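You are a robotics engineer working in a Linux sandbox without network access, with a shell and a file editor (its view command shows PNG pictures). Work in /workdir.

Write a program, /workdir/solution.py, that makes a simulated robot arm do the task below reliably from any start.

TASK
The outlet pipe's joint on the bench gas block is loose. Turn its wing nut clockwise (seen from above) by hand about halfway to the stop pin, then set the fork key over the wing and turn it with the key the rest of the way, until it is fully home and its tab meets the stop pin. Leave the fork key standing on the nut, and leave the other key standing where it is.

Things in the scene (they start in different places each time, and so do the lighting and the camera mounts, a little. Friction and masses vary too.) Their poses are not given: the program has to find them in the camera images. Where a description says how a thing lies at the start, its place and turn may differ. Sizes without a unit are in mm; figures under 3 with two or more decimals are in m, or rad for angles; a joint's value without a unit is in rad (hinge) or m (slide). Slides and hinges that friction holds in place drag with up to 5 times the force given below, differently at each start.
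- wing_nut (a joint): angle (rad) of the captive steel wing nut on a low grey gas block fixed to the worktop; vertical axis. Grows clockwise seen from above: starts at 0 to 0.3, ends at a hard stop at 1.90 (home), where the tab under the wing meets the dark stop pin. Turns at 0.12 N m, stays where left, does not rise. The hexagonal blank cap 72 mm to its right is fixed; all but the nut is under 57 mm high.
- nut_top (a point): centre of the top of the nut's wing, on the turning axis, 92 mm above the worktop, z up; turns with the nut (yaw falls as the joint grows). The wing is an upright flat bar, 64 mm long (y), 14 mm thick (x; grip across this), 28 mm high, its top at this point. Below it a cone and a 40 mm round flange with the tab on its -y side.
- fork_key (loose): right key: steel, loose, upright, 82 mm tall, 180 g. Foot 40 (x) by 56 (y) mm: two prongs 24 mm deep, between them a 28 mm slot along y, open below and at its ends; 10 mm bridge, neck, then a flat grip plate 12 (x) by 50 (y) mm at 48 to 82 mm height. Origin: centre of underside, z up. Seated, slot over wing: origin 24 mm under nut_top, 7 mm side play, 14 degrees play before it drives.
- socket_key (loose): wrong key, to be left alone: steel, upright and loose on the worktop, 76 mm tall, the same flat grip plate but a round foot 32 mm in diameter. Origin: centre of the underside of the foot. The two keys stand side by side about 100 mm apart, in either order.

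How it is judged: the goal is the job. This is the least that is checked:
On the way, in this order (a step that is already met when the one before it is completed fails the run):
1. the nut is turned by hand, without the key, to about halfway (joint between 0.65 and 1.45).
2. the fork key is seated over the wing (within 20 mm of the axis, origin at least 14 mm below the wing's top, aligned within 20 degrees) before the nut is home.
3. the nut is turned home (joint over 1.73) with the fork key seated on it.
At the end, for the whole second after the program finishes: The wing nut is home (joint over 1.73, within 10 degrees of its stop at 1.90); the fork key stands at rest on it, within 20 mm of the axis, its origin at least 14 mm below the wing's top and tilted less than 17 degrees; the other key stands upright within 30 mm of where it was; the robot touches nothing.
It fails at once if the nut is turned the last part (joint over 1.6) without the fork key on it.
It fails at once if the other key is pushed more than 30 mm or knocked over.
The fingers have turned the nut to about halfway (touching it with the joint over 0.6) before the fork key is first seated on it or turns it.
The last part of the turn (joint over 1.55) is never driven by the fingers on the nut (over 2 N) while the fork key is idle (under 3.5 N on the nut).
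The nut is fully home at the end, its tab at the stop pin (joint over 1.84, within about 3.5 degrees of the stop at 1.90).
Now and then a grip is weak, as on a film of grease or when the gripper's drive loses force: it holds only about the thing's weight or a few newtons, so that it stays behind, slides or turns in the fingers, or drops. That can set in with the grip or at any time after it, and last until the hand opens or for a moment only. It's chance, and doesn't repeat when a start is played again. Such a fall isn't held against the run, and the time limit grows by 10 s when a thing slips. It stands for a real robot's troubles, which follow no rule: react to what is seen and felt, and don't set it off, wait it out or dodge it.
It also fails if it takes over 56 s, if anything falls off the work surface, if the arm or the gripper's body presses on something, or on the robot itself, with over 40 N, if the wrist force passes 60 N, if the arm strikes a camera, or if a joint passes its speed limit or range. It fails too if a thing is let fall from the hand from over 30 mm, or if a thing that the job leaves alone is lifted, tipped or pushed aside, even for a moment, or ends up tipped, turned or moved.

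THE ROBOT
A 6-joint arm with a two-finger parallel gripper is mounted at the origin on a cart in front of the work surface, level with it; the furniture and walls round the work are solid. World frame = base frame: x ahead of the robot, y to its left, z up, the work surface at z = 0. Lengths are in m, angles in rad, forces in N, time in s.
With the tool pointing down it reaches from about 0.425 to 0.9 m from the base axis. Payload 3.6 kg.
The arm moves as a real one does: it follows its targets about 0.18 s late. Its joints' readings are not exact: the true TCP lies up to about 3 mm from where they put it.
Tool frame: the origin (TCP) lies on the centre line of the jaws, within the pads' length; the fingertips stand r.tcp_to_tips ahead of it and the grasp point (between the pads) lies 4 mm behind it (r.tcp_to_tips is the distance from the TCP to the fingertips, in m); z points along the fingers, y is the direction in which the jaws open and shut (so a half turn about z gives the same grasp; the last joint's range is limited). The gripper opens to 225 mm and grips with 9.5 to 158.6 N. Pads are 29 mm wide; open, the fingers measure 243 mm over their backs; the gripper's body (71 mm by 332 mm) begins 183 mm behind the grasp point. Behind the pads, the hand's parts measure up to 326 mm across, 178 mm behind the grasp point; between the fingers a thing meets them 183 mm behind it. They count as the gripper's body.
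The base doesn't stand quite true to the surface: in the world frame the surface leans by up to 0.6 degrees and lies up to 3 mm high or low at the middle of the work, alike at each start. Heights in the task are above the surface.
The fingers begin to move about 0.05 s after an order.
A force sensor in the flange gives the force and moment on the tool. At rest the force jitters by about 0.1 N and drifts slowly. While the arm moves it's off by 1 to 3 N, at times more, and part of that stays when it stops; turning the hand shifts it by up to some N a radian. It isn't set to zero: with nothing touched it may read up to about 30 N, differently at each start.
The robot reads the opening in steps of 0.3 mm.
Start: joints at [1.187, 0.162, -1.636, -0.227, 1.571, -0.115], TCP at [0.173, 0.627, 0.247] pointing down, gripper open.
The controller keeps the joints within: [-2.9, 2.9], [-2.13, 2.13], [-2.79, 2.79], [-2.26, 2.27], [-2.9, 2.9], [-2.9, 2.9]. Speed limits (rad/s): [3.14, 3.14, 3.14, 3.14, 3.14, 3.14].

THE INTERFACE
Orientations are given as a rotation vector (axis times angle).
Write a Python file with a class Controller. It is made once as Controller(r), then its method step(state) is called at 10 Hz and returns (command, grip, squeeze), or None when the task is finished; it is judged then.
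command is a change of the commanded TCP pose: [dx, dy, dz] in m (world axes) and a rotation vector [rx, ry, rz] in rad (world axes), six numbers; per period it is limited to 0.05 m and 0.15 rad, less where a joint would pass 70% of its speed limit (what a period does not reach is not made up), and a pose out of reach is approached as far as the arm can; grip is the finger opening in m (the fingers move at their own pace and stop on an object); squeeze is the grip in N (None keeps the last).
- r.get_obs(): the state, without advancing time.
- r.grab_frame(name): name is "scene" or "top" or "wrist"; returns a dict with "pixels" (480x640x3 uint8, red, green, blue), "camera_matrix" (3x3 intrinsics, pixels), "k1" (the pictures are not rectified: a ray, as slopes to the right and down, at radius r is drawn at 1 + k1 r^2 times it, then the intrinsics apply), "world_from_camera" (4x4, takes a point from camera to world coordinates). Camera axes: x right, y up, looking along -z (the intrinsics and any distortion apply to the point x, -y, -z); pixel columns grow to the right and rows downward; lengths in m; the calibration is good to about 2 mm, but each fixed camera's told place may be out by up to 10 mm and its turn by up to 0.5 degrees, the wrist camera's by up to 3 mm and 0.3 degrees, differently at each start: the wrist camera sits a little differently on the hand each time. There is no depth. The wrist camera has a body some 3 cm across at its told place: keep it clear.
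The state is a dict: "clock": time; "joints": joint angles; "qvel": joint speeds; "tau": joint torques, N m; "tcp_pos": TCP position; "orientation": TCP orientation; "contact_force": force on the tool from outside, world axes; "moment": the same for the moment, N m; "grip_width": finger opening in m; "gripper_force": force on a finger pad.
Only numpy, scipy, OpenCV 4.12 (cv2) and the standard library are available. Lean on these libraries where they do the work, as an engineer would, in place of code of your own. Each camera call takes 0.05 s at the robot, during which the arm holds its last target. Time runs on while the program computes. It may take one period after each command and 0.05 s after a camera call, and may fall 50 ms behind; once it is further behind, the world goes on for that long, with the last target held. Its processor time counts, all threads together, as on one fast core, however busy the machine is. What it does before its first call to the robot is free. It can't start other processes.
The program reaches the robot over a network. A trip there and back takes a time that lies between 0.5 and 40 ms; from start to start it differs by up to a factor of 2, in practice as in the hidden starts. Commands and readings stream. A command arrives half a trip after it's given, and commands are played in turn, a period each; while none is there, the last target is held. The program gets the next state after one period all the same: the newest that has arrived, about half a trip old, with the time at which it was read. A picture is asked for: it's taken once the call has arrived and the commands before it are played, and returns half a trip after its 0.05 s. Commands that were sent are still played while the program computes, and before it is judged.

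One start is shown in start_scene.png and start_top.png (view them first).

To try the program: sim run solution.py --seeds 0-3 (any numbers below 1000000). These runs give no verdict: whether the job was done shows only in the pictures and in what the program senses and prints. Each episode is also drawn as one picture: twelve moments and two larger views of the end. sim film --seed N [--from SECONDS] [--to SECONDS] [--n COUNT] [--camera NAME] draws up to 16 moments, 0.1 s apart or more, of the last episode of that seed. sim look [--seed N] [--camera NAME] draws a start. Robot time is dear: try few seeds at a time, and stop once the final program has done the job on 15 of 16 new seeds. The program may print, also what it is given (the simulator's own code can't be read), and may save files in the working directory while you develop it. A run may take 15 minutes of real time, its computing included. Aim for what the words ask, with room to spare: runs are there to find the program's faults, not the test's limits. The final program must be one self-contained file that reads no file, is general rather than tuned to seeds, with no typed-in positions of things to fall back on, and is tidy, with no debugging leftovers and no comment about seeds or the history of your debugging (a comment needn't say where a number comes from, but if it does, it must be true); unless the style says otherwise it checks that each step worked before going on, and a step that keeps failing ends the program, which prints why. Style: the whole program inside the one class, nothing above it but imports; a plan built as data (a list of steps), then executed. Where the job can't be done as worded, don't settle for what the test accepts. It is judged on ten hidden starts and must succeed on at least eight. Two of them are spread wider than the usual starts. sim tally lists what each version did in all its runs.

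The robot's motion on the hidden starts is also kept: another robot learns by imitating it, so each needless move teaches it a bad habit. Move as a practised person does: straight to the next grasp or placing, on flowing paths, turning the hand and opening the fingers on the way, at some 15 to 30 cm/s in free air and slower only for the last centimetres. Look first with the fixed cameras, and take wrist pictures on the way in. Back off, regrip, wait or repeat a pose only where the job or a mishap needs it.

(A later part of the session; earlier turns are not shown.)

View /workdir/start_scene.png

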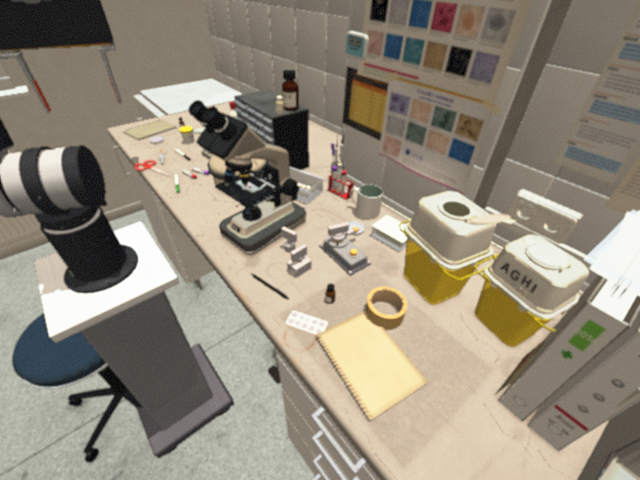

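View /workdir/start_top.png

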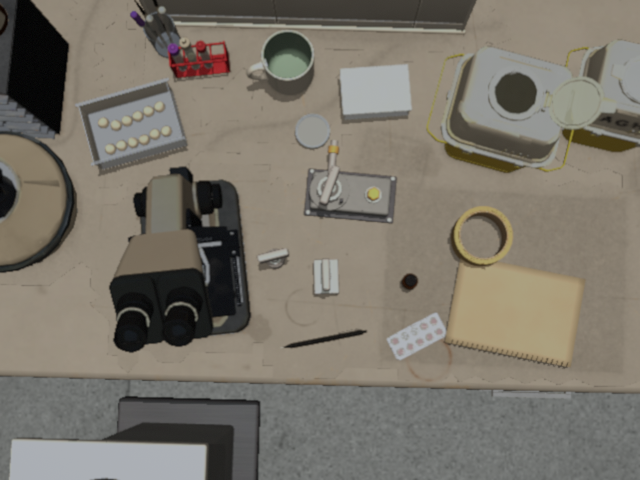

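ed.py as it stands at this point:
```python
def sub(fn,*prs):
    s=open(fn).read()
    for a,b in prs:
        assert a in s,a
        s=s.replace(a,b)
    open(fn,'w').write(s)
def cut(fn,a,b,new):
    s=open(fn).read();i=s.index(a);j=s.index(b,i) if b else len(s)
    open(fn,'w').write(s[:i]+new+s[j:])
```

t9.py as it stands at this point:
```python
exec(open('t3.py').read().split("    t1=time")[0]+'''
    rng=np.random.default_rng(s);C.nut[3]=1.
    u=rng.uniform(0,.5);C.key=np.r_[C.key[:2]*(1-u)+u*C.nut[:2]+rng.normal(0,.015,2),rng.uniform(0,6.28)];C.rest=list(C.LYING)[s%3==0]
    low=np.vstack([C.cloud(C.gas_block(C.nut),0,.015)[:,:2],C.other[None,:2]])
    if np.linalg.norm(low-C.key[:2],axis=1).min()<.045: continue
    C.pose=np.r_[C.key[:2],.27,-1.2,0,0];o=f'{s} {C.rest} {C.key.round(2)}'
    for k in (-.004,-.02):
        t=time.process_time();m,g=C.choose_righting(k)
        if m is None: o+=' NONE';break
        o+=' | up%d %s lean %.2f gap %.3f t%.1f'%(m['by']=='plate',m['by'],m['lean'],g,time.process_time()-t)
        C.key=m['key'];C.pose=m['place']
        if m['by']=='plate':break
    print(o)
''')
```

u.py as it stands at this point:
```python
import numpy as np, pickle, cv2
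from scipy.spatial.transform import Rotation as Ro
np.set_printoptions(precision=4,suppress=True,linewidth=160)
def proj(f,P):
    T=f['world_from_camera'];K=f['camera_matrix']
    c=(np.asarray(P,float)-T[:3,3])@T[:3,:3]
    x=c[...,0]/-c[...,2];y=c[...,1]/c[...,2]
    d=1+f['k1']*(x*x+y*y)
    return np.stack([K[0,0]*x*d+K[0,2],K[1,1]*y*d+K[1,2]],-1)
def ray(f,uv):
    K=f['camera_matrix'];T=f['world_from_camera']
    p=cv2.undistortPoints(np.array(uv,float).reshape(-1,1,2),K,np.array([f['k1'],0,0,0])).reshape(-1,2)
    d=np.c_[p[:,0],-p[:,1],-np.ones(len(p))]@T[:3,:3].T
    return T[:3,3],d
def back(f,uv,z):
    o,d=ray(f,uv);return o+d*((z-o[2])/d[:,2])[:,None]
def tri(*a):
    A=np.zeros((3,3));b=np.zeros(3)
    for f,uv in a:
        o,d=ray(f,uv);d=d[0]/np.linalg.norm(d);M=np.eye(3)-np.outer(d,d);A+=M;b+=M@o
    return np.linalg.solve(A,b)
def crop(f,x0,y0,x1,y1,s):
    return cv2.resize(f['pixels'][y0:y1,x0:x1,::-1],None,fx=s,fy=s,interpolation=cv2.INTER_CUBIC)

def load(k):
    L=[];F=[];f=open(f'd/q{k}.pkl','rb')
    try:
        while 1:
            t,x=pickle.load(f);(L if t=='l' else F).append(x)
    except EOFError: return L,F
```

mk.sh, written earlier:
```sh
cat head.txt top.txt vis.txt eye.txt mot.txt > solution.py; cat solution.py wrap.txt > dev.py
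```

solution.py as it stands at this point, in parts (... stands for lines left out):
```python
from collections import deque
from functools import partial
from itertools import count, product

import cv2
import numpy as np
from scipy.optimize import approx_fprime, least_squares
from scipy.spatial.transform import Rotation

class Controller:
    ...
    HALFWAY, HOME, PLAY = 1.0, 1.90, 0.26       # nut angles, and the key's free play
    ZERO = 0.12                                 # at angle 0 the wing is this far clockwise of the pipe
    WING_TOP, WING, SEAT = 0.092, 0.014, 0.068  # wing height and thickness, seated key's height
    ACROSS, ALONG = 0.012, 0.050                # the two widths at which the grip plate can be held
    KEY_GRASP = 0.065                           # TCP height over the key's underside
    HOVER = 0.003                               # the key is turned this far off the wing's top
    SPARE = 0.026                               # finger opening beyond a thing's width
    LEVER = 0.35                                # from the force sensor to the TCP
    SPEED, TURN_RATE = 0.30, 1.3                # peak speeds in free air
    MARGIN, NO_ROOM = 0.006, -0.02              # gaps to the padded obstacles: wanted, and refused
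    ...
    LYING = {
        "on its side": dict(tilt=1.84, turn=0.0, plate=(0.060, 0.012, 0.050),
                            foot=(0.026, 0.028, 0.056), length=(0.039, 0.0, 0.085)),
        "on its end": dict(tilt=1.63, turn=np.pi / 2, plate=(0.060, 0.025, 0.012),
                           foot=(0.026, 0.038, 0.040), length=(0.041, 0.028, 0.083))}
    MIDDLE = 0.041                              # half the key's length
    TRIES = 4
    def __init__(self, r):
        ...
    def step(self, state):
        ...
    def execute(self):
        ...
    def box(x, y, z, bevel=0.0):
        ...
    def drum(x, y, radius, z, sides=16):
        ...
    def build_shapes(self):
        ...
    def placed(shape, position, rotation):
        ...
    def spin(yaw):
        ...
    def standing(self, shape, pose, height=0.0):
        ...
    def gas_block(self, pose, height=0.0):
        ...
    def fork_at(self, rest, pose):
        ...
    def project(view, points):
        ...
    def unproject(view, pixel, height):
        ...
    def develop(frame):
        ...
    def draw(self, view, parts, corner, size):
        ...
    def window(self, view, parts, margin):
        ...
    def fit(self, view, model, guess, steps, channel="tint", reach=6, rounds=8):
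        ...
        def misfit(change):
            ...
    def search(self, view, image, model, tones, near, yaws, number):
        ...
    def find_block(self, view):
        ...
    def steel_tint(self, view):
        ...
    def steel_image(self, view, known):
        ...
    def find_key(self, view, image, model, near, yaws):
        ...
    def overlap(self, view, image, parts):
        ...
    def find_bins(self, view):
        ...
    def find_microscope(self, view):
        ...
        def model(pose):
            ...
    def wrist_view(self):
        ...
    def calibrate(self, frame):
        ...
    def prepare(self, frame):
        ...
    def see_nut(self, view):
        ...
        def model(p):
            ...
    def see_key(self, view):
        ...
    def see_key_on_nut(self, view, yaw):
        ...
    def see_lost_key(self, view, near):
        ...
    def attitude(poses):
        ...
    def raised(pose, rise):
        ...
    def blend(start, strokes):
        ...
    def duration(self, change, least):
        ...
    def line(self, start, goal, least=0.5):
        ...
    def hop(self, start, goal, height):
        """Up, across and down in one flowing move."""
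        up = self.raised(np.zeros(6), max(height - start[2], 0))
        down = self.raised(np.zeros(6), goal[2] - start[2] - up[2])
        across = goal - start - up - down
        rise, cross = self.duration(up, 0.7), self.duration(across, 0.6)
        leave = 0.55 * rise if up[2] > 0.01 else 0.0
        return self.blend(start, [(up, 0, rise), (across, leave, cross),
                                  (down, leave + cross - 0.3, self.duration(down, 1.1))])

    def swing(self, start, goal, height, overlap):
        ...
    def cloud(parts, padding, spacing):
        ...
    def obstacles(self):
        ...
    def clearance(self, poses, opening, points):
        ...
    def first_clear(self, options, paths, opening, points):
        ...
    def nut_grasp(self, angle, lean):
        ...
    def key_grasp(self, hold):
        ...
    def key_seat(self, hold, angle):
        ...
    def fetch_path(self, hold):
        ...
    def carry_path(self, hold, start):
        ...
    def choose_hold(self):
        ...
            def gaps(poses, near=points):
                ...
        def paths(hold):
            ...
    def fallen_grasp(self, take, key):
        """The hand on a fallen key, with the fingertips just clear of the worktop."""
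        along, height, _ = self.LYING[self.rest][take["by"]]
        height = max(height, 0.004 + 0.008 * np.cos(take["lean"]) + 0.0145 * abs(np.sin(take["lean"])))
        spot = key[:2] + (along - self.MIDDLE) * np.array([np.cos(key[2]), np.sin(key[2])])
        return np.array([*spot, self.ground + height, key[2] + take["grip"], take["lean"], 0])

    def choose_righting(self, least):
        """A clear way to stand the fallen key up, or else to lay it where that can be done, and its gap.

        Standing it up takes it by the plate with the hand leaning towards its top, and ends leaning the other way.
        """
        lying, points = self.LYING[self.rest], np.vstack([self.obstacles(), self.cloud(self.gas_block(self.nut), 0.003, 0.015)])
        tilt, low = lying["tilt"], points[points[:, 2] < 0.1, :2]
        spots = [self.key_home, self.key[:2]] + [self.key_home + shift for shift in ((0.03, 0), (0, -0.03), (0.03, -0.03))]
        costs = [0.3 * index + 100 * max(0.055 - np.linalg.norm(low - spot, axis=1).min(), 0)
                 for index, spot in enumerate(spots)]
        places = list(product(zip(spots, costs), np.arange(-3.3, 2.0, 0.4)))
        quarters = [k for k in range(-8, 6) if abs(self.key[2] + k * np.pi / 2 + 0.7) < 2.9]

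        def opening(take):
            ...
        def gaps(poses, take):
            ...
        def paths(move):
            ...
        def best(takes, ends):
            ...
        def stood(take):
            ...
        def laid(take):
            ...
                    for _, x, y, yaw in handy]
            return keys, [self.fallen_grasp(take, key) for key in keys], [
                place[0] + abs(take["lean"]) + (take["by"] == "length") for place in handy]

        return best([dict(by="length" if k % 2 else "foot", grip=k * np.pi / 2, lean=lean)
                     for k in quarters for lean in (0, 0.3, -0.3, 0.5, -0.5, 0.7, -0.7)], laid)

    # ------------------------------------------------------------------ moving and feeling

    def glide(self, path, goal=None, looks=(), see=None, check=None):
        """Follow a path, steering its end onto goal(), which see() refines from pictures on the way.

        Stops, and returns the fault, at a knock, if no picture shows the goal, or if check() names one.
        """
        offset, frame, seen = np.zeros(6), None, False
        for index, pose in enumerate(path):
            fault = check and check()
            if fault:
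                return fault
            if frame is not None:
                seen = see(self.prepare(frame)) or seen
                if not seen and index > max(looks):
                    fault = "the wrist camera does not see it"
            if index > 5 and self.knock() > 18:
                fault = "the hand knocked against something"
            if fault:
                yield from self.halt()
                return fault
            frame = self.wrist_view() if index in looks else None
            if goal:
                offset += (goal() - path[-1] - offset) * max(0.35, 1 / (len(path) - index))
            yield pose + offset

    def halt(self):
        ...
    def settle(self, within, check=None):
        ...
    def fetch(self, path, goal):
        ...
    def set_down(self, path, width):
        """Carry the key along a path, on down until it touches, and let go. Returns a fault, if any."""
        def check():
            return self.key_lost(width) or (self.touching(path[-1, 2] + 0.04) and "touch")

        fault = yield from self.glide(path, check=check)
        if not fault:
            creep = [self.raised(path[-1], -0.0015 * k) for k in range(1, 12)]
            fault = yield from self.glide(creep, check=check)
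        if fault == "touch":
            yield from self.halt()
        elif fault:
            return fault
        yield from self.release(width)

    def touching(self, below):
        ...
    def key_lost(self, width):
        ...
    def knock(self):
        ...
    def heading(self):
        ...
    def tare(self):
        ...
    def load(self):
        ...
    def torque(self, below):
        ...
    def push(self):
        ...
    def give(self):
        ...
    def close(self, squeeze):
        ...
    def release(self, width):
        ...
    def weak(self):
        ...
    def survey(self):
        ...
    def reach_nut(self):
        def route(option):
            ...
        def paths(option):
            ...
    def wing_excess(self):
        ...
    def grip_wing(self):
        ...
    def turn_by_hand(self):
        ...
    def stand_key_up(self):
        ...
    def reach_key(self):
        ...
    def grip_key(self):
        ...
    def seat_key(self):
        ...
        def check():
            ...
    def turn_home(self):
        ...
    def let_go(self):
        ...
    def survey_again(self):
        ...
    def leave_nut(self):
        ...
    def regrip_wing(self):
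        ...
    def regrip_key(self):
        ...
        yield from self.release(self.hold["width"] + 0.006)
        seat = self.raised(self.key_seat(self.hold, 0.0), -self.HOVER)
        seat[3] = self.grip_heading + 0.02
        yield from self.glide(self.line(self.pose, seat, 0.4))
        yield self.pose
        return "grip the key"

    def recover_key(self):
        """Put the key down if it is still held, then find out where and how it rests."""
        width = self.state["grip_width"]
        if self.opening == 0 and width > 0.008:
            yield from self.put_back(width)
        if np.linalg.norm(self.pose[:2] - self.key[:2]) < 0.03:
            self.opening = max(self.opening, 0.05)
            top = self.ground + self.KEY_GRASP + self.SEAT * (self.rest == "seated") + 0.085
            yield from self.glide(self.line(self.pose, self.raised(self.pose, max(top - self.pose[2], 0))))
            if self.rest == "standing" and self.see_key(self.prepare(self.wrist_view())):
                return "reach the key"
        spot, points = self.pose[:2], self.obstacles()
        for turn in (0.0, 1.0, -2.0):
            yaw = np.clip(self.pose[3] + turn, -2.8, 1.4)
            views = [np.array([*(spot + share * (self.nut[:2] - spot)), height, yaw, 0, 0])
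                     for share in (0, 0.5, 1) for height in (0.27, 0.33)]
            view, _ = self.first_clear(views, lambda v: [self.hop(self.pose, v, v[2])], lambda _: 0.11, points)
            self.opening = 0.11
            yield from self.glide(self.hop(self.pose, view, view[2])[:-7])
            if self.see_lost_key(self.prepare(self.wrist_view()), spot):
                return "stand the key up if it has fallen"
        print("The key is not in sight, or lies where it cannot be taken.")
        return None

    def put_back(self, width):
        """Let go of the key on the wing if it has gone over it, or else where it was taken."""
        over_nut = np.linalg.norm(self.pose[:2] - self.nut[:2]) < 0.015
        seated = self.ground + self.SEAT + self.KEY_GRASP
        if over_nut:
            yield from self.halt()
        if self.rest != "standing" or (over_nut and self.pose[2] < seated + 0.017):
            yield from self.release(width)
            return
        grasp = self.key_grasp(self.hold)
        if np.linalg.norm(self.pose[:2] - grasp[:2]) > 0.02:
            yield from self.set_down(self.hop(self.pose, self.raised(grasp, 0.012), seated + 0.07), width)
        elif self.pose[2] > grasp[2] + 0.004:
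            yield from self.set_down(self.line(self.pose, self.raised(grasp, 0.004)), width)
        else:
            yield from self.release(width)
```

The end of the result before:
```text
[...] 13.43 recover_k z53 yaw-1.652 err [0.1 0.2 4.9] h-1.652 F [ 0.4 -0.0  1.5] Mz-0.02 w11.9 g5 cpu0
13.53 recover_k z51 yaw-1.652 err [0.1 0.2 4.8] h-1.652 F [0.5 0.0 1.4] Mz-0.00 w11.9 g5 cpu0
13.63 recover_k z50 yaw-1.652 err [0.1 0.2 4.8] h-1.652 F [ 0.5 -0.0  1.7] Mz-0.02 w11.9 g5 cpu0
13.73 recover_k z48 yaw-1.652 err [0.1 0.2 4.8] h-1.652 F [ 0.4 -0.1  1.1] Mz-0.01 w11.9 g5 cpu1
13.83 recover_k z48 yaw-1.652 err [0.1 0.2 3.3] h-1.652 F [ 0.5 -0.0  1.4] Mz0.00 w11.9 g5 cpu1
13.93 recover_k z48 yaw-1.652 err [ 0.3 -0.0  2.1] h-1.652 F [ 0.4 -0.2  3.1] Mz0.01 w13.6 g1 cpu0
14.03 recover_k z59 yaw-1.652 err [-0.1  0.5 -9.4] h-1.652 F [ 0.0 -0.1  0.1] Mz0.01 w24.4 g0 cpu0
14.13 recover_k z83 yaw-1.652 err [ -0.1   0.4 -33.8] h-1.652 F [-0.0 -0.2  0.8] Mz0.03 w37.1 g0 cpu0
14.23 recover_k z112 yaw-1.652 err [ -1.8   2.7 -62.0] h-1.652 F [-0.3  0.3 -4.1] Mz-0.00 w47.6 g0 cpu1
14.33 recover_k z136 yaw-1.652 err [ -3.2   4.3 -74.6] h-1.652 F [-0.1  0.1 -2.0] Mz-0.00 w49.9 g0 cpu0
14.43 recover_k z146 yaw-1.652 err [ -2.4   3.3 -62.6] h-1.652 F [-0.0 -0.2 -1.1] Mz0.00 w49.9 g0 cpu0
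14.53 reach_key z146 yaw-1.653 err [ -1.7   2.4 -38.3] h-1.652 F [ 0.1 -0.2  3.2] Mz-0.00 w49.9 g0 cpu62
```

```bash
cd /workdir; python - <<'E'
from ed import sub,cut
sub('mot.txt',('''        return self.blend(start, [(up, 0, rise), (across, leave, cross),
                                  (down, leave + cross - 0.3, self.duration(down, 1.1))])
''','''        fall = self.duration(down, 1.1 if down[2] < -0.01 else 0.3)
        return self.blend(start, [(up, 0, rise), (across, leave, cross), (down, leave + cross - 0.3, fall)])
'''),('view[2])[:-7])','view[2]))'),('((0.03, 0), (0, -0.03), (0.03, -0.03))','((0.03, 0), (0, -0.03), (0.06, -0.04))'),
('''        if fault == "touch":
            yield from self.halt()
        elif fault:
            return fault
''','''        yield from self.halt()
        if fault and fault != "touch":
            return fault
'''))
cut('mot.txt','    def recover_key','        spot, points = self.pose','''    def recover_key(self):
        """Put the key down if it is still held, then find out where and how it rests."""
        if self.opening == 0 and self.state["grip_width"] > 0.008:
            yield from self.put_back()
        if self.rest == "standing" and np.linalg.norm(self.pose[:2] - self.key[:2]) < 0.03:
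            grasp = self.key_grasp(self.hold)
            between = self.opening > 0 and abs(self.pose[2] - grasp[2]) < 0.006
            self.opening = self.hold["width"] + self.SPARE
            if between and self.see_key(self.prepare(self.wrist_view())):
                yield from self.glide(self.line(self.pose, self.key_grasp(self.hold), 0.2))
                return "grip the key"
            yield from self.glide(self.line(self.pose, self.raised(self.pose, max(grasp[2] + 0.085 - self.pose[2], 0))))
            if self.see_key(self.prepare(self.wrist_view())):
                return "reach the key"
''')
cut('mot.txt','    def put_back',None,'''    def put_back(self):
        """Let go of the key on the wing if it has gone over it, or else where it was taken."""
        width, seated = self.state["grip_width"], self.ground + self.SEAT + self.KEY_GRASP
        yield from self.halt()
        over_nut = np.linalg.norm(self.pose[:2] - self.nut[:2]) < 0.015
        if self.rest != "standing" or (over_nut and self.pose[2] < seated + 0.017):
            yield from self.release(width)
            return
        grasp = self.key_grasp(self.hold)
        if np.linalg.norm(self.pose[:2] - grasp[:2]) > 0.02:
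            yield from self.set_down(self.hop(self.pose, self.raised(grasp, 0.012), seated + 0.07), width)
            return
        path = self.line(self.pose, grasp, 0.2 + 15 * abs(self.pose[2] - grasp[2]))
        check = partial(self.key_lost, width)
        if (yield from self.glide(path, check=check)) or (yield from self.settle(0.004, check)):
            yield from self.halt()
        else:
            yield from self.release(width)
''')
sub('mot.txt',('''        if self.rest == "standing" and np.linalg''','''        if self.hold and self.rest == "standing" and np.linalg'''))
E
sh mk.sh; sed "s/^FAULT = None/FAULT = ('open','seat_key',9,2)/" dev.py > devf.py; sim run devf.py --seeds 5,8 | grep -v -e "nut [0-9o]" -e pads -e survey -e turned
```

```text
seed 5: stopped at 56.00 s: out of time (56.0 s, 1.94 s of it while the program computed)
  peaks (forces smoothed over 0.04 s; joint_speed as a share of its limit): {'wrist_N': 18.33, 'joint_speed': 0.38}
  printed:
    LOG 1268
    hold {'grip': np.float64(-4.71238898038469), 'lean': np.float64(0.17453292519943295), 'seat': 0.0, 'width': 0.012, 'extra': 0, 'cost': np.float64(1.1609815751316626)} 0.00633441915490153
    key 10.3833 standing [ 0.4694 -0.3481  2.6379] [ 0.4693 -0.3484  2.643 ] 0.915931381059847
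    key 10.7417 standing [ 0.4693 -0.3484  2.643 ] [ 0.4693 -0.3485  2.6467] 0.9015024769015418
    13.1 s, seat the key: the key slipped from the fingers
    finds [('standing', array([ 0.4863, -0.341 ,  0.337 ]), 0.8323962910188774), ('on its side', array([ 0.4653, -0.348 ,  3.5746]), 0.9539225094041521), ('on its end', None, 0.0)]
    righting {'by': 'length', 'grip': -4.71238898038469, 'lean': 0.3, 'key': array([ 0.4694, -0.3481,  3.7832]), 'place': array([ 0.471 , -0.3469,  0.013 , -0.9292,  0.3   ,  0.    ]), 'cost': np.float64(4.854034222064712), 'height': 0.2} 0.009360979027208116
    key 15.375 on its side [ 0.4653 -0.348   3.5746] [ 0.4652 -0.3474  3.5738] 0.8364514826947391
    key 15.7417 on its side [ 0.4652 -0.3474  3.5738] [ 0.4652 -0.347   3.5763] 0.7892471851964753
    righting {'by': 'length', 'grip': -4.71238898038469, 'lean': 0.3, 'key': array([ 0.4694, -0.3481,  3.7832]), 'place': array([ 0.471 , -0.3469,  0.013 , -0.9292,  0.3   ,  0.    ]), 'cost': np.float64(4.812323734336428), 'height': 0.2} 0.011264361727791466
    key 21.2083 on its side [ 0.4694 -0.3481  3.7832] [ 0.4702 -0.3488  3.7841] 0.7622936912463243
    key 21.5667 on its side [ 0.4702 -0.3488  3.7841] [ 0.4701 -0.3489  3.7845] 0.7718562412190464
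    26.0 s, stand the key up if it has fallen: the key still lies on the bench
    finds [('standing', array([ 0.4881, -0.3368,  0.6341]), 0.88380312300895), ('on its side', array([ 0.4698, -0.3485,  3.776 ]), 0.9462095494072233), ('on its end', None, 0.0)]
    righting {'by': 'length', 'grip': -4.71238898038469, 'lean': 0.3, 'key': array([ 0.4694, -0.3481,  3.7832]), 'place': array([ 0.471 , -0.3469,  0.013 , -0.9292,  0.3   ,  0.    ]), 'cost': np.float64(4.8137599342763915), 'height': 0.2} 0.010645568070467945
    key 28.5333 on its side [ 0.4698 -0.3485  3.776 ] [ 0.4701 -0.3486  3.7779] 0.8360372464129344
    key 28.8917 on its side [ 0.4701 -0.3486  3.7779] [ 0.4701 -0.3486  3.78  ] 0.7964903838662486
    righting {'by': 'length', 'grip': -4.71238898038469, 'lean': 0.3, 'key': array([ 0.4694, -0.3481,  3.7832]), 'place': array([ 0.471 , -0.3469,  0.013 , -0.9292,  0.3   ,  0.    ]), 'cost': np.float64(4.812323734336428), 'height': 0.2} 0.011264361727791466
    key 34.3583 on its side [ 0.4694 -0.3481  3.7832] [ 0.4702 -0.3488  3.7876] 0.7694645206294238
    key 34.7167 on its side [ 0.4702 -0.3488  3.7876] [ 0.4702 -0.3488  3.7852] 0.7776035258975362
    39.1 s, stand the key up if it has fallen: the key still lies on the bench
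    finds [('standing', array([ 0.4878, -0.3366,  0.6364]), 0.8804754526465055), ('on its side', array([ 0.4695, -0.3483,  3.7774]), 0.9469129187690376), ('on its end', None, 0.0)]
    righting {'by': 'length', 'grip': -4.71238898038469, 'lean': 0.3, 'key': array([ 0.4694, -0.3481,  3.7832]), 'place': array([ 0.471 , -0.3469,  0.013 , -0.9292,  0.3   ,  0.    ]), 'cost': np.float64(4.8134720162968), 'height': 0.2} 0.011042329571185762
    key 41.6 on its side [ 0.4695 -0.3483  3.7774] [ 0.4698 -0.3483  3.7777] 0.843103085142393
    key 41.9583 on its side [ 0.4698 -0.3483  3.7777] [ 0.4698 -0.3484  3.7808] 0.7942624420825278
    righting {'by': 'length', 'grip': -4.71238898038469, 'lean': 0.3, 'key': array([ 0.4694, -0.3481,  3.7832]), 'place': array([ 0.471 , -0.3469,  0.013 , -0.9292,  0.3   ,  0.    ]), 'cost': np.float64(4.812323734336428), 'height': 0.2} 0.011264361727791466
    key 47.425 on its side [ 0.4694 -0.3481  3.7832] [ 0.4701 -0.3489  3.7847] 0.7631279010389163
    key 47.7833 on its side [ 0.4701 -0.3489  3.7847] [ 0.4701 -0.3489  3.7847] 0.785637578160455
    52.2 s, stand the key up if it has fallen: the key still lies on the bench
    finds [('standing', array([ 0.4877, -0.3369,  0.6447]), 0.8823297548420037), ('on its side', array([ 0.4695, -0.3487,  3.7786]), 0.9488937029788768), ('on its end', None, 0.0)]
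    righting {'by': 'length', 'grip': -4.71238898038469, 'lean': 0.3, 'key': array([ 0.4694, -0.3481,  3.7832]), 'place': array([ 0.471 , -0.3469,  0.013 , -0.9292,  0.3   ,  0.    ]), 'cost': np.float64(4.813243771860596), 'height': 0.2} 0.010928338095935807
    key 54.7167 on its side [ 0.4695 -0.3487  3.7786] [ 0.4697 -0.3488  3.7764] 0.8480392285123807
    key 55.075 on its side [ 0.4697 -0.3488  3.7764] [ 0.4698 -0.3489  3.7812] 0.7936512869773557
seed 8: ran (19.63 s, 1.88 s of it while the program computed)
  peaks (forces smoothed over 0.04 s; joint_speed as a share of its limit): {'wrist_N': 31.3, 'joint_speed': 0.4}
  printed:
    LOG 1257
    hold {'grip': np.float64(-1.5707963267948966), 'lean': np.float64(0.0), 'seat': 0.0, 'width': 0.012, 'extra': 0, 'cost': np.float64(0.7132358299823156)} 0.010293353065026468
    key 10.4667 standing [ 0.3923 -0.374  -0.0858] [ 0.3928 -0.3735 -0.0815] 0.9548869706887866
    key 10.8333 standing [ 0.3928 -0.3735 -0.0815] [ 0.3934 -0.3733 -0.0814] 0.9254531035267781
    13.3 s, seat the key: the key slipped from the fingers
    finds [('standing', None, 0.0), ('on its side', array([ 0.5033, -0.3943, -0.1223]), 0.8313677709281347), ('on its end', None, 0.0)]
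    righting None -inf
    14.3 s, stand the key up if it has fallen: there is no room for the hand at the fallen key
    finds [('standing', None, 0.0), ('on its side', array([ 0.5032, -0.3944, -0.1183]), 0.8336458753663578), ('on its end', None, 0.0)]
    righting None -inf
    15.5 s, stand the key up if it has fallen: there is no room for the hand at the fallen key
    finds [('standing', None, 0.0), ('on its side', array([ 0.5045, -0.3944, -0.1141]), 0.8192388654688798), ('on its end', None, 0.0)]
    righting None -inf
    16.7 s, stand the key up if it has fallen: there is no room for the hand at the fallen key
    finds [('standing', None, 0.0), ('on its side', array([ 0.5053, -0.3944, -0.1095]), 0.8127789492063027), ('on its end', None, 0.0)]
    righting None -inf
    17.9 s, stand the key up if it has fallen: there is no room for the hand at the fallen key
    Giving up at 'stand the key up if it has fallen': there is no room for the hand at the fallen key
seed 5 drawn, picture: /workdir/pics/film_23_5.png
seed 8 drawn, picture: /workdir/pics/film_23_8.png
2 run
```

```bash
cd /workdir; python - <<'E'
from ed import sub,cut
cut('mot.txt','    def choose_righting','    # ------------------------------------------------------------------ moving','''    def choose_move(self, key, start, takes, ends, points):
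        """The plainest clear move of a fallen key, from ways to take it and ends(take), and its gap."""
        def opening(take):
            return self.LYING[self.rest][take["by"]][2] + self.SPARE

        def paths(move):
            grasp = self.fallen_grasp(move, key)
            yield self.hop(grasp, move["place"], move["height"])
            yield self.hop(start, grasp, move["height"])

        moves = []
        for take in takes:
            grasp = self.fallen_grasp(take, key)
            gap = self.clearance(grasp[None], opening(take), points)[0]
            if gap > -0.01 and abs(grasp[3] + 0.7) < 2.9:
                keys, poses, costs = zip(*ends(take))
                rooms = np.minimum(self.clearance(np.array(poses), opening(take), points), gap)
                moves += [dict(take, key=end, place=pose,
                               cost=cost + 0.2 * abs(pose[3] - grasp[3]) + 300 * max(self.MARGIN - room, 0))
                          for end, pose, cost, room in zip(keys, poses, costs, rooms)]
        moves.sort(key=lambda move: move["cost"])
        options = [dict(move, height=height) for move in moves[:12] for height in (0.2, 0.33)]
        return self.first_clear(options, paths, opening, points)

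    def choose_righting(self, least):
        """A clear way to stand the fallen key up, or else to lay it where that can be done, and its gap.

        Standing it up takes it by the plate with the hand leaning towards its top, and ends leaning the other way.
        """
        lying = self.LYING[self.rest]
        points = np.vstack([self.obstacles(), self.cloud(self.gas_block(self.nut), 0.003, 0.015)])
        tilt, low = lying["tilt"], points[points[:, 2] < 0.1, :2]
        spots = [self.key_home + shift for shift in ((0, 0), (0.03, 0), (0, -0.03), (0.06, -0.04))] + [self.key[:2]]
        places = [(spot, yaw, 0.3 * index + 100 * max(0.055 - np.linalg.norm(low - spot, axis=1).min(), 0))
                  for index, spot in enumerate(spots) for yaw in np.arange(-3.3, 2.0, 0.4)]

        def stood(take):
            lean = take["lean"] - np.sign(take["lean"]) * tilt
            return [(np.r_[spot, yaw - take["grip"] + lying["turn"]],
                     np.array([*spot, self.ground + lying["plate"][0], yaw, lean, 0]), cost) for spot, yaw, cost in places]

        def stand(key, start):
            takes = [dict(by="plate", grip=k * np.pi, lean=(-1) ** k * (tilt / 2 + more))
                     for k in range(-4, 4) for more in (-0.15, 0, 0.15)]
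            return self.choose_move(key, start, takes, stood, points)

        move, gap = stand(self.key, self.pose)
        if gap >= least:
            return move, gap
        later = dict(by="plate", grip=0.0, lean=tilt / 2)
        poses = np.array([self.fallen_grasp(later, np.r_[spot, yaw]) for spot, yaw, _ in places])
        costs = [cost for _, _, cost in places] - 40 * np.minimum(self.clearance(poses, 0.08, points), 0.06)
        handy = [(np.r_[places[k][0], places[k][1]], poses[k]) for k in np.argsort(costs + 0.3 * np.abs(poses[:, 3] + 1.3))[:5]]
        target = next((key for key, pose in handy if stand(key, self.raised(pose, 0.2))[1] >= least), None)
        if target is None:
            return move, gap

        def laid(take):
            key = target + [0, 0, 2 * np.pi * np.round((-0.7 - target[2] - take["grip"]) / (2 * np.pi))]
            return [(key, self.fallen_grasp(take, key), abs(take["lean"]) + (take["by"] == "length"))]

        takes = [dict(by="length" if k % 2 else "foot", grip=k * np.pi / 2, lean=lean)
                 for k in range(-8, 6) for lean in (0, 0.3, -0.3, 0.5, -0.5, 0.7, -0.7)]
        return self.choose_move(self.key, self.pose, takes, laid, points)

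''')
E
sh mk.sh; OPENBLAS_NUM_THREADS=1 python t9.py 100 160 |cut -c1-140;  sed "s/^FAULT = None/FAULT = ('open','seat_key',9,2)/" dev.py > devf.py; sim run devf.py --seeds 5 | grep -v -e "nut [0-9o]" -e pads -e survey -e turned
```

```text
100 on its side [ 0.49 -0.31  0.27] | up0 foot lean 0.70 gap -0.005 t0.4 | up1 plate lean -0.77 gap -0.008 t0.3
101 on its side [ 0.49 -0.34  3.71] | up1 plate lean 0.77 gap 0.009 t0.1
102 on its end [ 0.54 -0.37  1.87] | up0 length lean 0.50 gap -0.008 t0.3 | up1 plate lean -0.81 gap 0.014 t0.1
103 on its side [ 0.45 -0.34  5.4 ] NONE
109 on its side [ 0.45 -0.31  2.08] | up0 length lean 0.70 gap -0.049 t0.5 | up0 length lean 0.30 gap -0.049 t0.8
111 on its end [ 0.48 -0.42  4.13] | up1 plate lean 0.66 gap 0.010 t0.1
112 on its side [ 0.38 -0.4   0.11] | up0 length lean 0.00 gap 0.007 t0.6 | up1 plate lean -0.77 gap 0.009 t0.2
113 on its side [ 0.46 -0.33  3.83] | up1 plate lean -0.77 gap 0.009 t0.1
115 on its side [ 0.45 -0.46  5.16] | up0 foot lean 0.00 gap 0.017 t0.2 | up1 plate lean -0.77 gap 0.019 t0.1
116 on its side [ 0.34 -0.3   5.97] | up1 plate lean 0.77 gap 0.004 t0.2
117 on its end [ 0.5  -0.45  2.26] | up0 foot lean 0.00 gap 0.011 t0.2 | up1 plate lean -0.96 gap 0.014 t0.1
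120 on its end [ 0.44 -0.32  4.11] | up1 plate lean -0.81 gap -0.002 t0.3
121 on its side [ 0.43 -0.31  3.65] | up0 foot lean 0.70 gap 0.003 t0.5 | up1 plate lean 1.07 gap 0.022 t0.3
122 on its side [ 0.43 -0.26  1.31] NONE
123 on its end [ 0.5  -0.4   1.16] | up0 length lean 0.30 gap 0.001 t0.3 | up1 plate lean 0.96 gap 0.006 t0.1
125 on its side [ 0.49 -0.34  1.13] | up0 foot lean -0.30 gap -0.056 t0.3 | up0 foot lean -0.30 gap -0.056 t0.6
126 on its end [ 0.38 -0.27  0.77] | up0 foot lean 0.00 gap 0.001 t0.6 | up1 plate lean -0.81 gap 0.003 t0.3
127 on its side [ 0.51 -0.26  5.72] | up0 foot lean 0.70 gap -0.004 t0.5 | up1 plate lean -0.77 gap 0.001 t0.3
128 on its side [ 0.38 -0.32  2.54] NONE
129 on its end [ 0.46 -0.41  5.61] | up0 foot lean 0.30 gap 0.007 t0.2 | up1 plate lean 0.66 gap 0.018 t0.1
131 on its side [ 0.49 -0.35  0.94] | up0 foot lean -0.30 gap -0.047 t0.6 | up0 foot lean -0.30 gap -0.047 t1.0
132 on its end [ 0.55 -0.42  5.54] | up0 foot lean 0.00 gap -0.008 t0.3 | up1 plate lean -0.81 gap 0.005 t0.4
135 on its end [ 0.46 -0.36  6.2 ] | up0 foot lean 0.50 gap -0.000 t0.6 | up1 plate lean -0.66 gap 0.021 t0.3
136 on its side [ 0.44 -0.44  2.33] | up0 foot lean -0.30 gap 0.036 t0.2 | up1 plate lean 0.77 gap 0.010 t0.1
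137 on its side [ 0.53 -0.31  3.93] | up1 plate lean -0.77 gap -0.001 t0.2
138 on its end [ 0.49 -0.39  5.89] | up0 foot lean 0.50 gap 0.002 t0.2 | up1 plate lean 0.96 gap 0.015 t0.1
139 on its side [ 0.38 -0.3   0.47] NONE
142 on its side [ 0.32 -0.31  6.03] | up0 length lean 0.00 gap -0.043 t1.6 | up0 foot lean 0.00 gap -0.043 t1.5
143 on its side [ 0.44 -0.4   4.11] | up1 plate lean -1.07 gap 0.019 t0.1
145 on its side [ 0.44 -0.34  1.31] | up0 foot lean 0.00 gap -0.003 t0.4 | up1 plate lean -0.92 gap 0.001 t0.3
149 on its side [ 0.35 -0.31  4.64] NONE
150 on its end [ 0.56 -0.26  2.1 ] | up0 foot lean 0.50 gap -0.036 t0.3 | up0 length lean 0.30 gap -0.038 t0.7
151 on its side [ 0.52 -0.33  4.33] | up1 plate lean 0.92 gap -0.001 t0.3
152 on its side [ 0.48 -0.28  3.38] | up0 length lean 0.70 gap -0.009 t0.6 | up1 plate lean 0.92 gap 0.006 t0.2
155 on its side [ 0.45 -0.42  4.04] | up1 plate lean 0.92 gap 0.009 t0.1
156 on its end [ 0.34 -0.39  0.46] | up0 foot lean 0.00 gap 0.022 t0.2 | up1 plate lean 0.96 gap 0.009 t0.1
157 on its side [ 0.34 -0.29  1.23] | up0 foot lean 0.00 gap 0.009 t1.2 | up1 plate lean 1.07 gap -0.004 t0.2
159 on its end [ 0.53 -0.32  1.82] | up0 foot lean -0.50 gap -0.017 t0.3 | up1 plate lean 0.66 gap -0.003 t0.3
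seed 5: ran (19.82 s, 2.27 s of it while the program computed)
  peaks (forces smoothed over 0.04 s; joint_speed as a share of its limit): {'wrist_N': 6.58, 'joint_speed': 0.38}
  printed:
    LOG 1259
    hold {'grip': np.float64(-4.71238898038469), 'lean': np.float64(0.17453292519943295), 'seat': 0.0, 'width': 0.012, 'extra': 0, 'cost': np.float64(1.1611289273050551)} 0.006213270087501714
    key 10.3583 standing [ 0.4693 -0.3482  2.6379] [ 0.4693 -0.3483  2.6416] 0.9132703035237352
    key 10.7167 standing [ 0.4693 -0.3483  2.6416] [ 0.4693 -0.3484  2.6448] 0.9039329059151028
    13.1 s, seat the key: the key slipped from the fingers
    finds [('standing', array([ 0.4837, -0.347 ,  0.077 ]), 0.8260101851118455), ('on its side', array([ 0.4629, -0.3502,  3.3581]), 0.9621457608698932), ('on its end', None, 0.0)]
    righting None -inf
    14.1 s, stand the key up if it has fallen: there is no room for the hand at the fallen key
    finds [('standing', array([ 0.4845, -0.3469,  0.1181]), 0.8518914718844183), ('on its side', array([ 0.4629, -0.3503,  3.3602]), 0.9593482065292329), ('on its end', None, 0.0)]
    righting None -inf
    15.4 s, stand the key up if it has fallen: there is no room for the hand at the fallen key
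    finds [('standing', array([ 0.4843, -0.3468,  0.1138]), 0.8474909661422763), ('on its side', array([ 0.4629, -0.3503,  3.3618]), 0.9594656790038673), ('on its end', None, 0.0)]
    righting None -inf
    16.7 s, stand the key up if it has fallen: there is no room for the hand at the fallen key
    finds [('standing', array([ 0.4843, -0.3468,  0.1069]), 0.8487976260911947), ('on its side', array([ 0.4629, -0.3503,  3.3591]), 0.9607303109708734), ('on its end', None, 0.0)]
    righting None -inf
    18.0 s, stand the key up if it has fallen: there is no room for the hand at the fallen key
    Giving up at 'stand the key up if it has fallen': there is no room for the hand at the fallen key
seed 5 drawn, picture: /workdir/pics/film_24_5.png
1 run
```

```bash
cd /workdir; cat > t11.py <<'E'
from u import *
import solution,time
solution.print=lambda *a:0
L,G=load('1259')
class R:
    def grab_frame(s,n): return G[1] if n=='top' else G[0]
    def get_obs(s): return L[0]['st']
C=solution.Controller(R());C.step(L[0]['st']);C.step(L[0]['st']);C.see_nut(C.prepare(dict(G[2],opening=.046)));C.nut[3]=1
C.rest='on its side';C.key=np.array([.4629,-.3502,3.358]);C.pose=np.r_[C.key[:2],.27,-2,0,0]
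sets=dict(scope=C.cloud(C.standing(C.microscope,C.scope),.014,.025),bins=C.bins,sock=C.cloud(C.standing(C.socket,C.other),.002,.012),blk=C.cloud(C.gas_block(C.nut),.003,.015),none=np.array([[5,5,5,0.]]))
np.set_printoptions(precision=0,suppress=True,linewidth=200)
yaws=np.arange(-3.2,.5,.2);print(yaws*10)
for spot in (C.key_home,C.key_home+[-.04,0]):
 for z,l in((.022,.92),(.022,.7),(.06,.92)):
  print(spot*1e3,z,l)
  for k,p in sets.items(): print('  %6s'%k,np.minimum(99,1e3*C.clearance(np.array([[*spot,z,y,l,0] for y in yaws]),.076,p)).astype(int))
t=time.process_time();np.set_printoptions(precision=3);print(C.choose_righting(-.004),time.process_time()-t)
E
OPENBLAS_NUM_THREADS=1 python t11.py
```

```text
[-32. -30. -28. -26. -24. -22. -20. -18. -16. -14. -12. -10.  -8.  -6.  -4.  -2.   0.   2.   4.]
[ 470. -348.] 0.022 0.92
   scope [-31   8  47  73  75  78  83  91  92  59  34  16   5   3   1 -16 -22 -16 -28]
    bins [-31   8  27  -4 -35 -42 -41 -40 -40 -43 -43 -42 -41 -39 -42 -39 -22 -16   1]
    sock [-31 -12  -9  -8  -9 -11  -9   1  16  22  27  16   5   3   1 -16 -22 -16   1]
     blk [-31   8  43  36  31  27  23  21  21  20  15  14   5  -3 -10 -16 -22 -16 -11]
    none [-31   8  69  99  99  99  99  99  92  59  34  16   5   3   1 -16 -22 -16   1]
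[ 470. -348.] 0.022 0.7
   scope [-33 -11  13  43  74  77  82  90  98  99  87  71  62  60  54  40  24   0 -24]
    bins [ -1  29  12  -9 -35 -42 -42 -35 -28 -31 -36 -42 -41 -29 -19 -29 -21   9  32]
    sock [-1  7 11 13 12  8  2  6 16 25 28 31 32 30 31 35 35 40 54]
     blk [-1 29 40 35 30 28 24 22 20 23 21 18 19 13  8  6 12 15 14]
    none [-1 29 73 99 99 99 99 99 99 99 87 71 62 60 54 40 35 40 54]
[ 470. -348.] 0.06 0.92
   scope [-31   8  45  76  78  83  90  98  92  59  34  16   5   3   1 -16 -22 -16 -22]
    bins [-31   8  29  -4 -34 -40 -43 -42 -42 -43 -43 -36 -40 -37 -43 -39 -22 -16   1]
    sock [-31   8  20  21  21  18  13  13  19  26  32  16   5   3   1 -16 -22 -16   1]
     blk [-31   8  55  49  44  39  35  33  29  30  32  16   5   3   1 -16 -22 -16   1]
    none [-31   8  69  99  99  99  99  99  92  59  34  16   5   3   1 -16 -22 -16   1]
[ 430. -348.] 0.022 0.92
   scope [-57  -8  59  68  70  72  78  85  93  84  60  44  35  35  41  23  -4 -27 -40]
    bins [-57  -8  59  23  -8 -39 -42 -43 -39 -43 -43 -41 -40 -42 -29 -36 -21  17  41]
    sock [-57 -12 -16 -16 -16 -16 -16 -16 -13 -11  -5   0   2   6   8   6   8  15  23]
     blk [-57  -8  59  72  67  64  62  60  59  58  50  44  35  22  13   8  10  12  10]
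    none [-57  -8  59  99  99  99  99  99  99  84  60  44  35  35  41  23  17  23  41]
[ 430. -348.] 0.022 0.7
   scope [-28   7  50  68  69  72  77  84  92  99  91  82  76  70  55  26   0  -8 -38]
    bins [-28   7  40  13  -8 -37 -42 -42 -29 -24 -25 -32 -43 -42 -29 -11  -8  17  48]
    sock [-28 -12 -16 -13 -10  -9 -10 -12 -16 -11  -5   0   1   3   8   6   6  13  22]
     blk [-28   7  55  69  65  63  61  61  59  59  58  55  46  43  40  37  43  43  42]
    none [-28   7  55  99  99  99  99  99  99  99  99  99  93  92  94  80  75  80  94]
[ 430. -348.] 0.06 0.92
   scope [-57  -8  59  74  76  78  83  90  97  84  60  44  35  35  41  23  17  -7 -37]
    bins [-57  -8  59  25  -8 -34 -39 -42 -41 -42 -43 -43 -42 -42 -27 -33 -21  17  41]
    sock [-57  -8  -2   1   3   4   3   1  -1  -5  -5   0   1   2   1   6  13  20  27]
     blk [-57  -8  59  84  79  76  73  70  68  68  60  44  35  35  40  23  17  23  40]
    none [-57  -8  59  99  99  99  99  99  99  84  60  44  35  35  41  23  17  23  41]
(None, -inf) 0.09752841300000004
```

```bash
cd /workdir; python - <<'E'
from ed import sub,cut
sub('mot.txt',('tilt, low = lying["tilt"], points','tilt, low = lying["tilt"] - 0.25, points'),('np.arange(-3.3, 2.0, 0.4)','np.arange(-3.3, 2.0, 0.25)'),
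('''and ends leaning the other way.
''','''and ends leaning
        the other way, with the key near enough to upright to rock onto its foot.
'''),
('''            return [(np.r_[spot, yaw - take["grip"] + lying["turn"]],
                     np.array([*spot, self.ground + lying["plate"][0], yaw, lean, 0]), cost) for spot, yaw, cost in places]
''','''            return [(np.r_[spot, yaw - take["grip"] + lying["turn"]],
                     np.r_[spot + 0.01 * self.spin(yaw - take["grip"])[:2, 0], self.ground + 0.063, yaw, lean, 0], cost)
                    for spot, yaw, cost in places]
'''),('for more in (-0.15, 0, 0.15)','for more in (-0.25, -0.1, 0.1)'),('lean=tilt / 2)','lean=tilt / 2 - 0.1)'),(' + 0.3 * np.abs(poses[:, 3] + 1.3))[:5]',')[:6]'),
('''        target = next((key for key, pose in handy if stand(key, self.raised(pose, 0.2))[1] >= least), None)
        if target is None:
            return move, gap
''','''        targets = list(islice((key for key, pose in handy if stand(key, self.raised(pose, 0.2))[1] >= least), 3))
        if not targets:
            return move, gap
'''),('''            key = target + [0, 0, 2 * np.pi * np.round((-0.7 - target[2] - take["grip"]) / (2 * np.pi))]
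            return [(key, self.fallen_grasp(take, key), abs(take["lean"]) + (take["by"] == "length"))]
''','''            keys = [key + [0, 0, 2 * np.pi * np.round((-0.7 - key[2] - take["grip"]) / (2 * np.pi))] for key in targets]
            return [(key, self.fallen_grasp(take, key), abs(take["lean"]) + (take["by"] == "length")) for key in keys]
'''),('''        return self.choose_move(self.key, self.pose, takes, laid, points)
''','''        return max((move, gap), self.choose_move(self.key, self.pose, takes, laid, points), key=lambda choice: choice[1])
'''))
sub('head.txt',('count, product','count, islice, product'))
E
sh mk.sh; export OPENBLAS_NUM_THREADS=1;python t11.py | tail -1; python t9.py 100 160 |cut -c1-140
```

```text
({'by': 'length', 'grip': -4.71238898038469, 'lean': 0.3, 'key': array([ 0.47 , -0.348,  3.483]), 'place': array([ 0.472, -0.347,  0.013, -1.229,  0.3  ,  0.   ]), 'cost': np.float64(2.486486198576938), 'height': 0.2}, np.float64(0.0021285028761966005)) 1.032049811
100 on its side [ 0.49 -0.31  0.27] | up1 plate lean -0.55 gap -0.005 t1.1
101 on its side [ 0.49 -0.34  3.71] | up1 plate lean 0.55 gap 0.018 t0.2
102 on its end [ 0.54 -0.37  1.87] | up0 length lean 0.50 gap -0.008 t0.6 | up1 plate lean -0.44 gap 0.015 t0.2
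103 on its side [ 0.45 -0.34  5.4 ] | up0 foot lean 0.30 gap 0.009 t0.5 | up1 plate lean -0.70 gap 0.006 t0.1
109 on its side [ 0.45 -0.31  2.08] | up0 foot lean 0.30 gap -0.049 t0.8 | up0 length lean -0.30 gap -0.048 t1.1
111 on its end [ 0.48 -0.42  4.13] | up1 plate lean -0.79 gap 0.009 t0.1
112 on its side [ 0.38 -0.4   0.11] | up0 length lean 0.00 gap 0.007 t0.5 | up1 plate lean 0.90 gap 0.013 t0.1
113 on its side [ 0.46 -0.33  3.83] | up1 plate lean -0.90 gap 0.007 t0.1
115 on its side [ 0.45 -0.46  5.16] | up0 foot lean 0.00 gap 0.017 t0.5 | up1 plate lean 0.90 gap 0.008 t0.1
116 on its side [ 0.34 -0.3   5.97] | up1 plate lean 0.90 gap 0.002 t0.2
117 on its end [ 0.5  -0.45  2.26] | up0 foot lean 0.00 gap 0.011 t0.4 | up1 plate lean 0.79 gap 0.026 t0.1
120 on its end [ 0.44 -0.32  4.11] | up1 plate lean -0.79 gap -0.002 t0.3
121 on its side [ 0.43 -0.31  3.65] | up1 plate lean -0.55 gap 0.004 t0.3
122 on its side [ 0.43 -0.26  1.31] | up0 foot lean 0.70 gap -0.050 t1.7 | up1 plate lean -0.55 gap -0.050 t2.0
123 on its end [ 0.5  -0.4   1.16] | up0 length lean 0.00 gap 0.008 t0.5 | up1 plate lean 0.79 gap 0.015 t0.2
125 on its side [ 0.49 -0.34  1.13] | up0 foot lean 0.70 gap -0.029 t0.6 | up1 plate lean -0.90 gap -0.028 t0.9
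126 on its end [ 0.38 -0.27  0.77] | up0 foot lean 0.00 gap 0.003 t0.9 | up1 plate lean -0.44 gap -0.007 t0.3
127 on its side [ 0.51 -0.26  5.72] | up1 plate lean 0.55 gap 0.008 t0.1
128 on its side [ 0.38 -0.32  2.54] | up0 foot lean 0.00 gap -0.034 t1.5 | up1 plate lean -0.55 gap -0.028 t1.8
129 on its end [ 0.46 -0.41  5.61] | up1 plate lean 0.44 gap 0.009 t0.0
131 on its side [ 0.49 -0.35  0.94] | up0 length lean 0.50 gap -0.043 t0.7 | up1 plate lean -0.70 gap -0.042 t1.1
132 on its end [ 0.55 -0.42  5.54] | up0 foot lean 0.30 gap 0.000 t0.5 | up1 plate lean -0.79 gap 0.009 t0.1
135 on its end [ 0.46 -0.36  6.2 ] | up1 plate lean 0.44 gap 0.008 t0.1
136 on its side [ 0.44 -0.44  2.33] | up0 foot lean 0.00 gap 0.046 t0.5 | up1 plate lean -0.55 gap 0.045 t0.1
137 on its side [ 0.53 -0.31  3.93] | up1 plate lean -0.55 gap 0.012 t0.1
138 on its end [ 0.49 -0.39  5.89] | up0 foot lean 0.30 gap 0.009 t0.5 | up1 plate lean -0.79 gap 0.006 t0.1
139 on its side [ 0.38 -0.3   0.47] | up0 length lean 0.30 gap -0.006 t1.6 | up1 plate lean 0.70 gap -0.013 t0.2
142 on its side [ 0.32 -0.31  6.03] | up1 plate lean 0.90 gap -0.010 t1.8
143 on its side [ 0.44 -0.4   4.11] | up1 plate lean -0.90 gap 0.015 t0.1
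145 on its side [ 0.44 -0.34  1.31] | up0 foot lean 0.00 gap -0.002 t0.7 | up1 plate lean 0.90 gap -0.005 t0.3
149 on its side [ 0.35 -0.31  4.64] | up0 foot lean 0.30 gap 0.030 t1.5 | up0 foot lean 0.30 gap 0.030 t1.7
150 on its end [ 0.56 -0.26  2.1 ] | up0 foot lean 0.50 gap -0.049 t0.4 | up1 plate lean -0.59 gap -0.049 t0.8
151 on its side [ 0.52 -0.33  4.33] | up1 plate lean -0.90 gap -0.001 t0.3
152 on its side [ 0.48 -0.28  3.38] | up0 length lean 0.50 gap -0.009 t0.8 | up1 plate lean -0.90 gap 0.005 t0.3
155 on its side [ 0.45 -0.42  4.04] | up1 plate lean -0.90 gap 0.005 t0.2
156 on its end [ 0.34 -0.39  0.46] | up0 foot lean 0.00 gap 0.022 t0.5 | up1 plate lean 0.79 gap 0.007 t0.1
157 on its side [ 0.34 -0.29  1.23] | up0 foot lean 0.00 gap 0.012 t1.7 | up1 plate lean -0.55 gap 0.010 t0.2
159 on its end [ 0.53 -0.32  1.82] | up0 foot lean -0.50 gap -0.011 t0.6 | up1 plate lean 0.44 gap -0.004 t0.3
```

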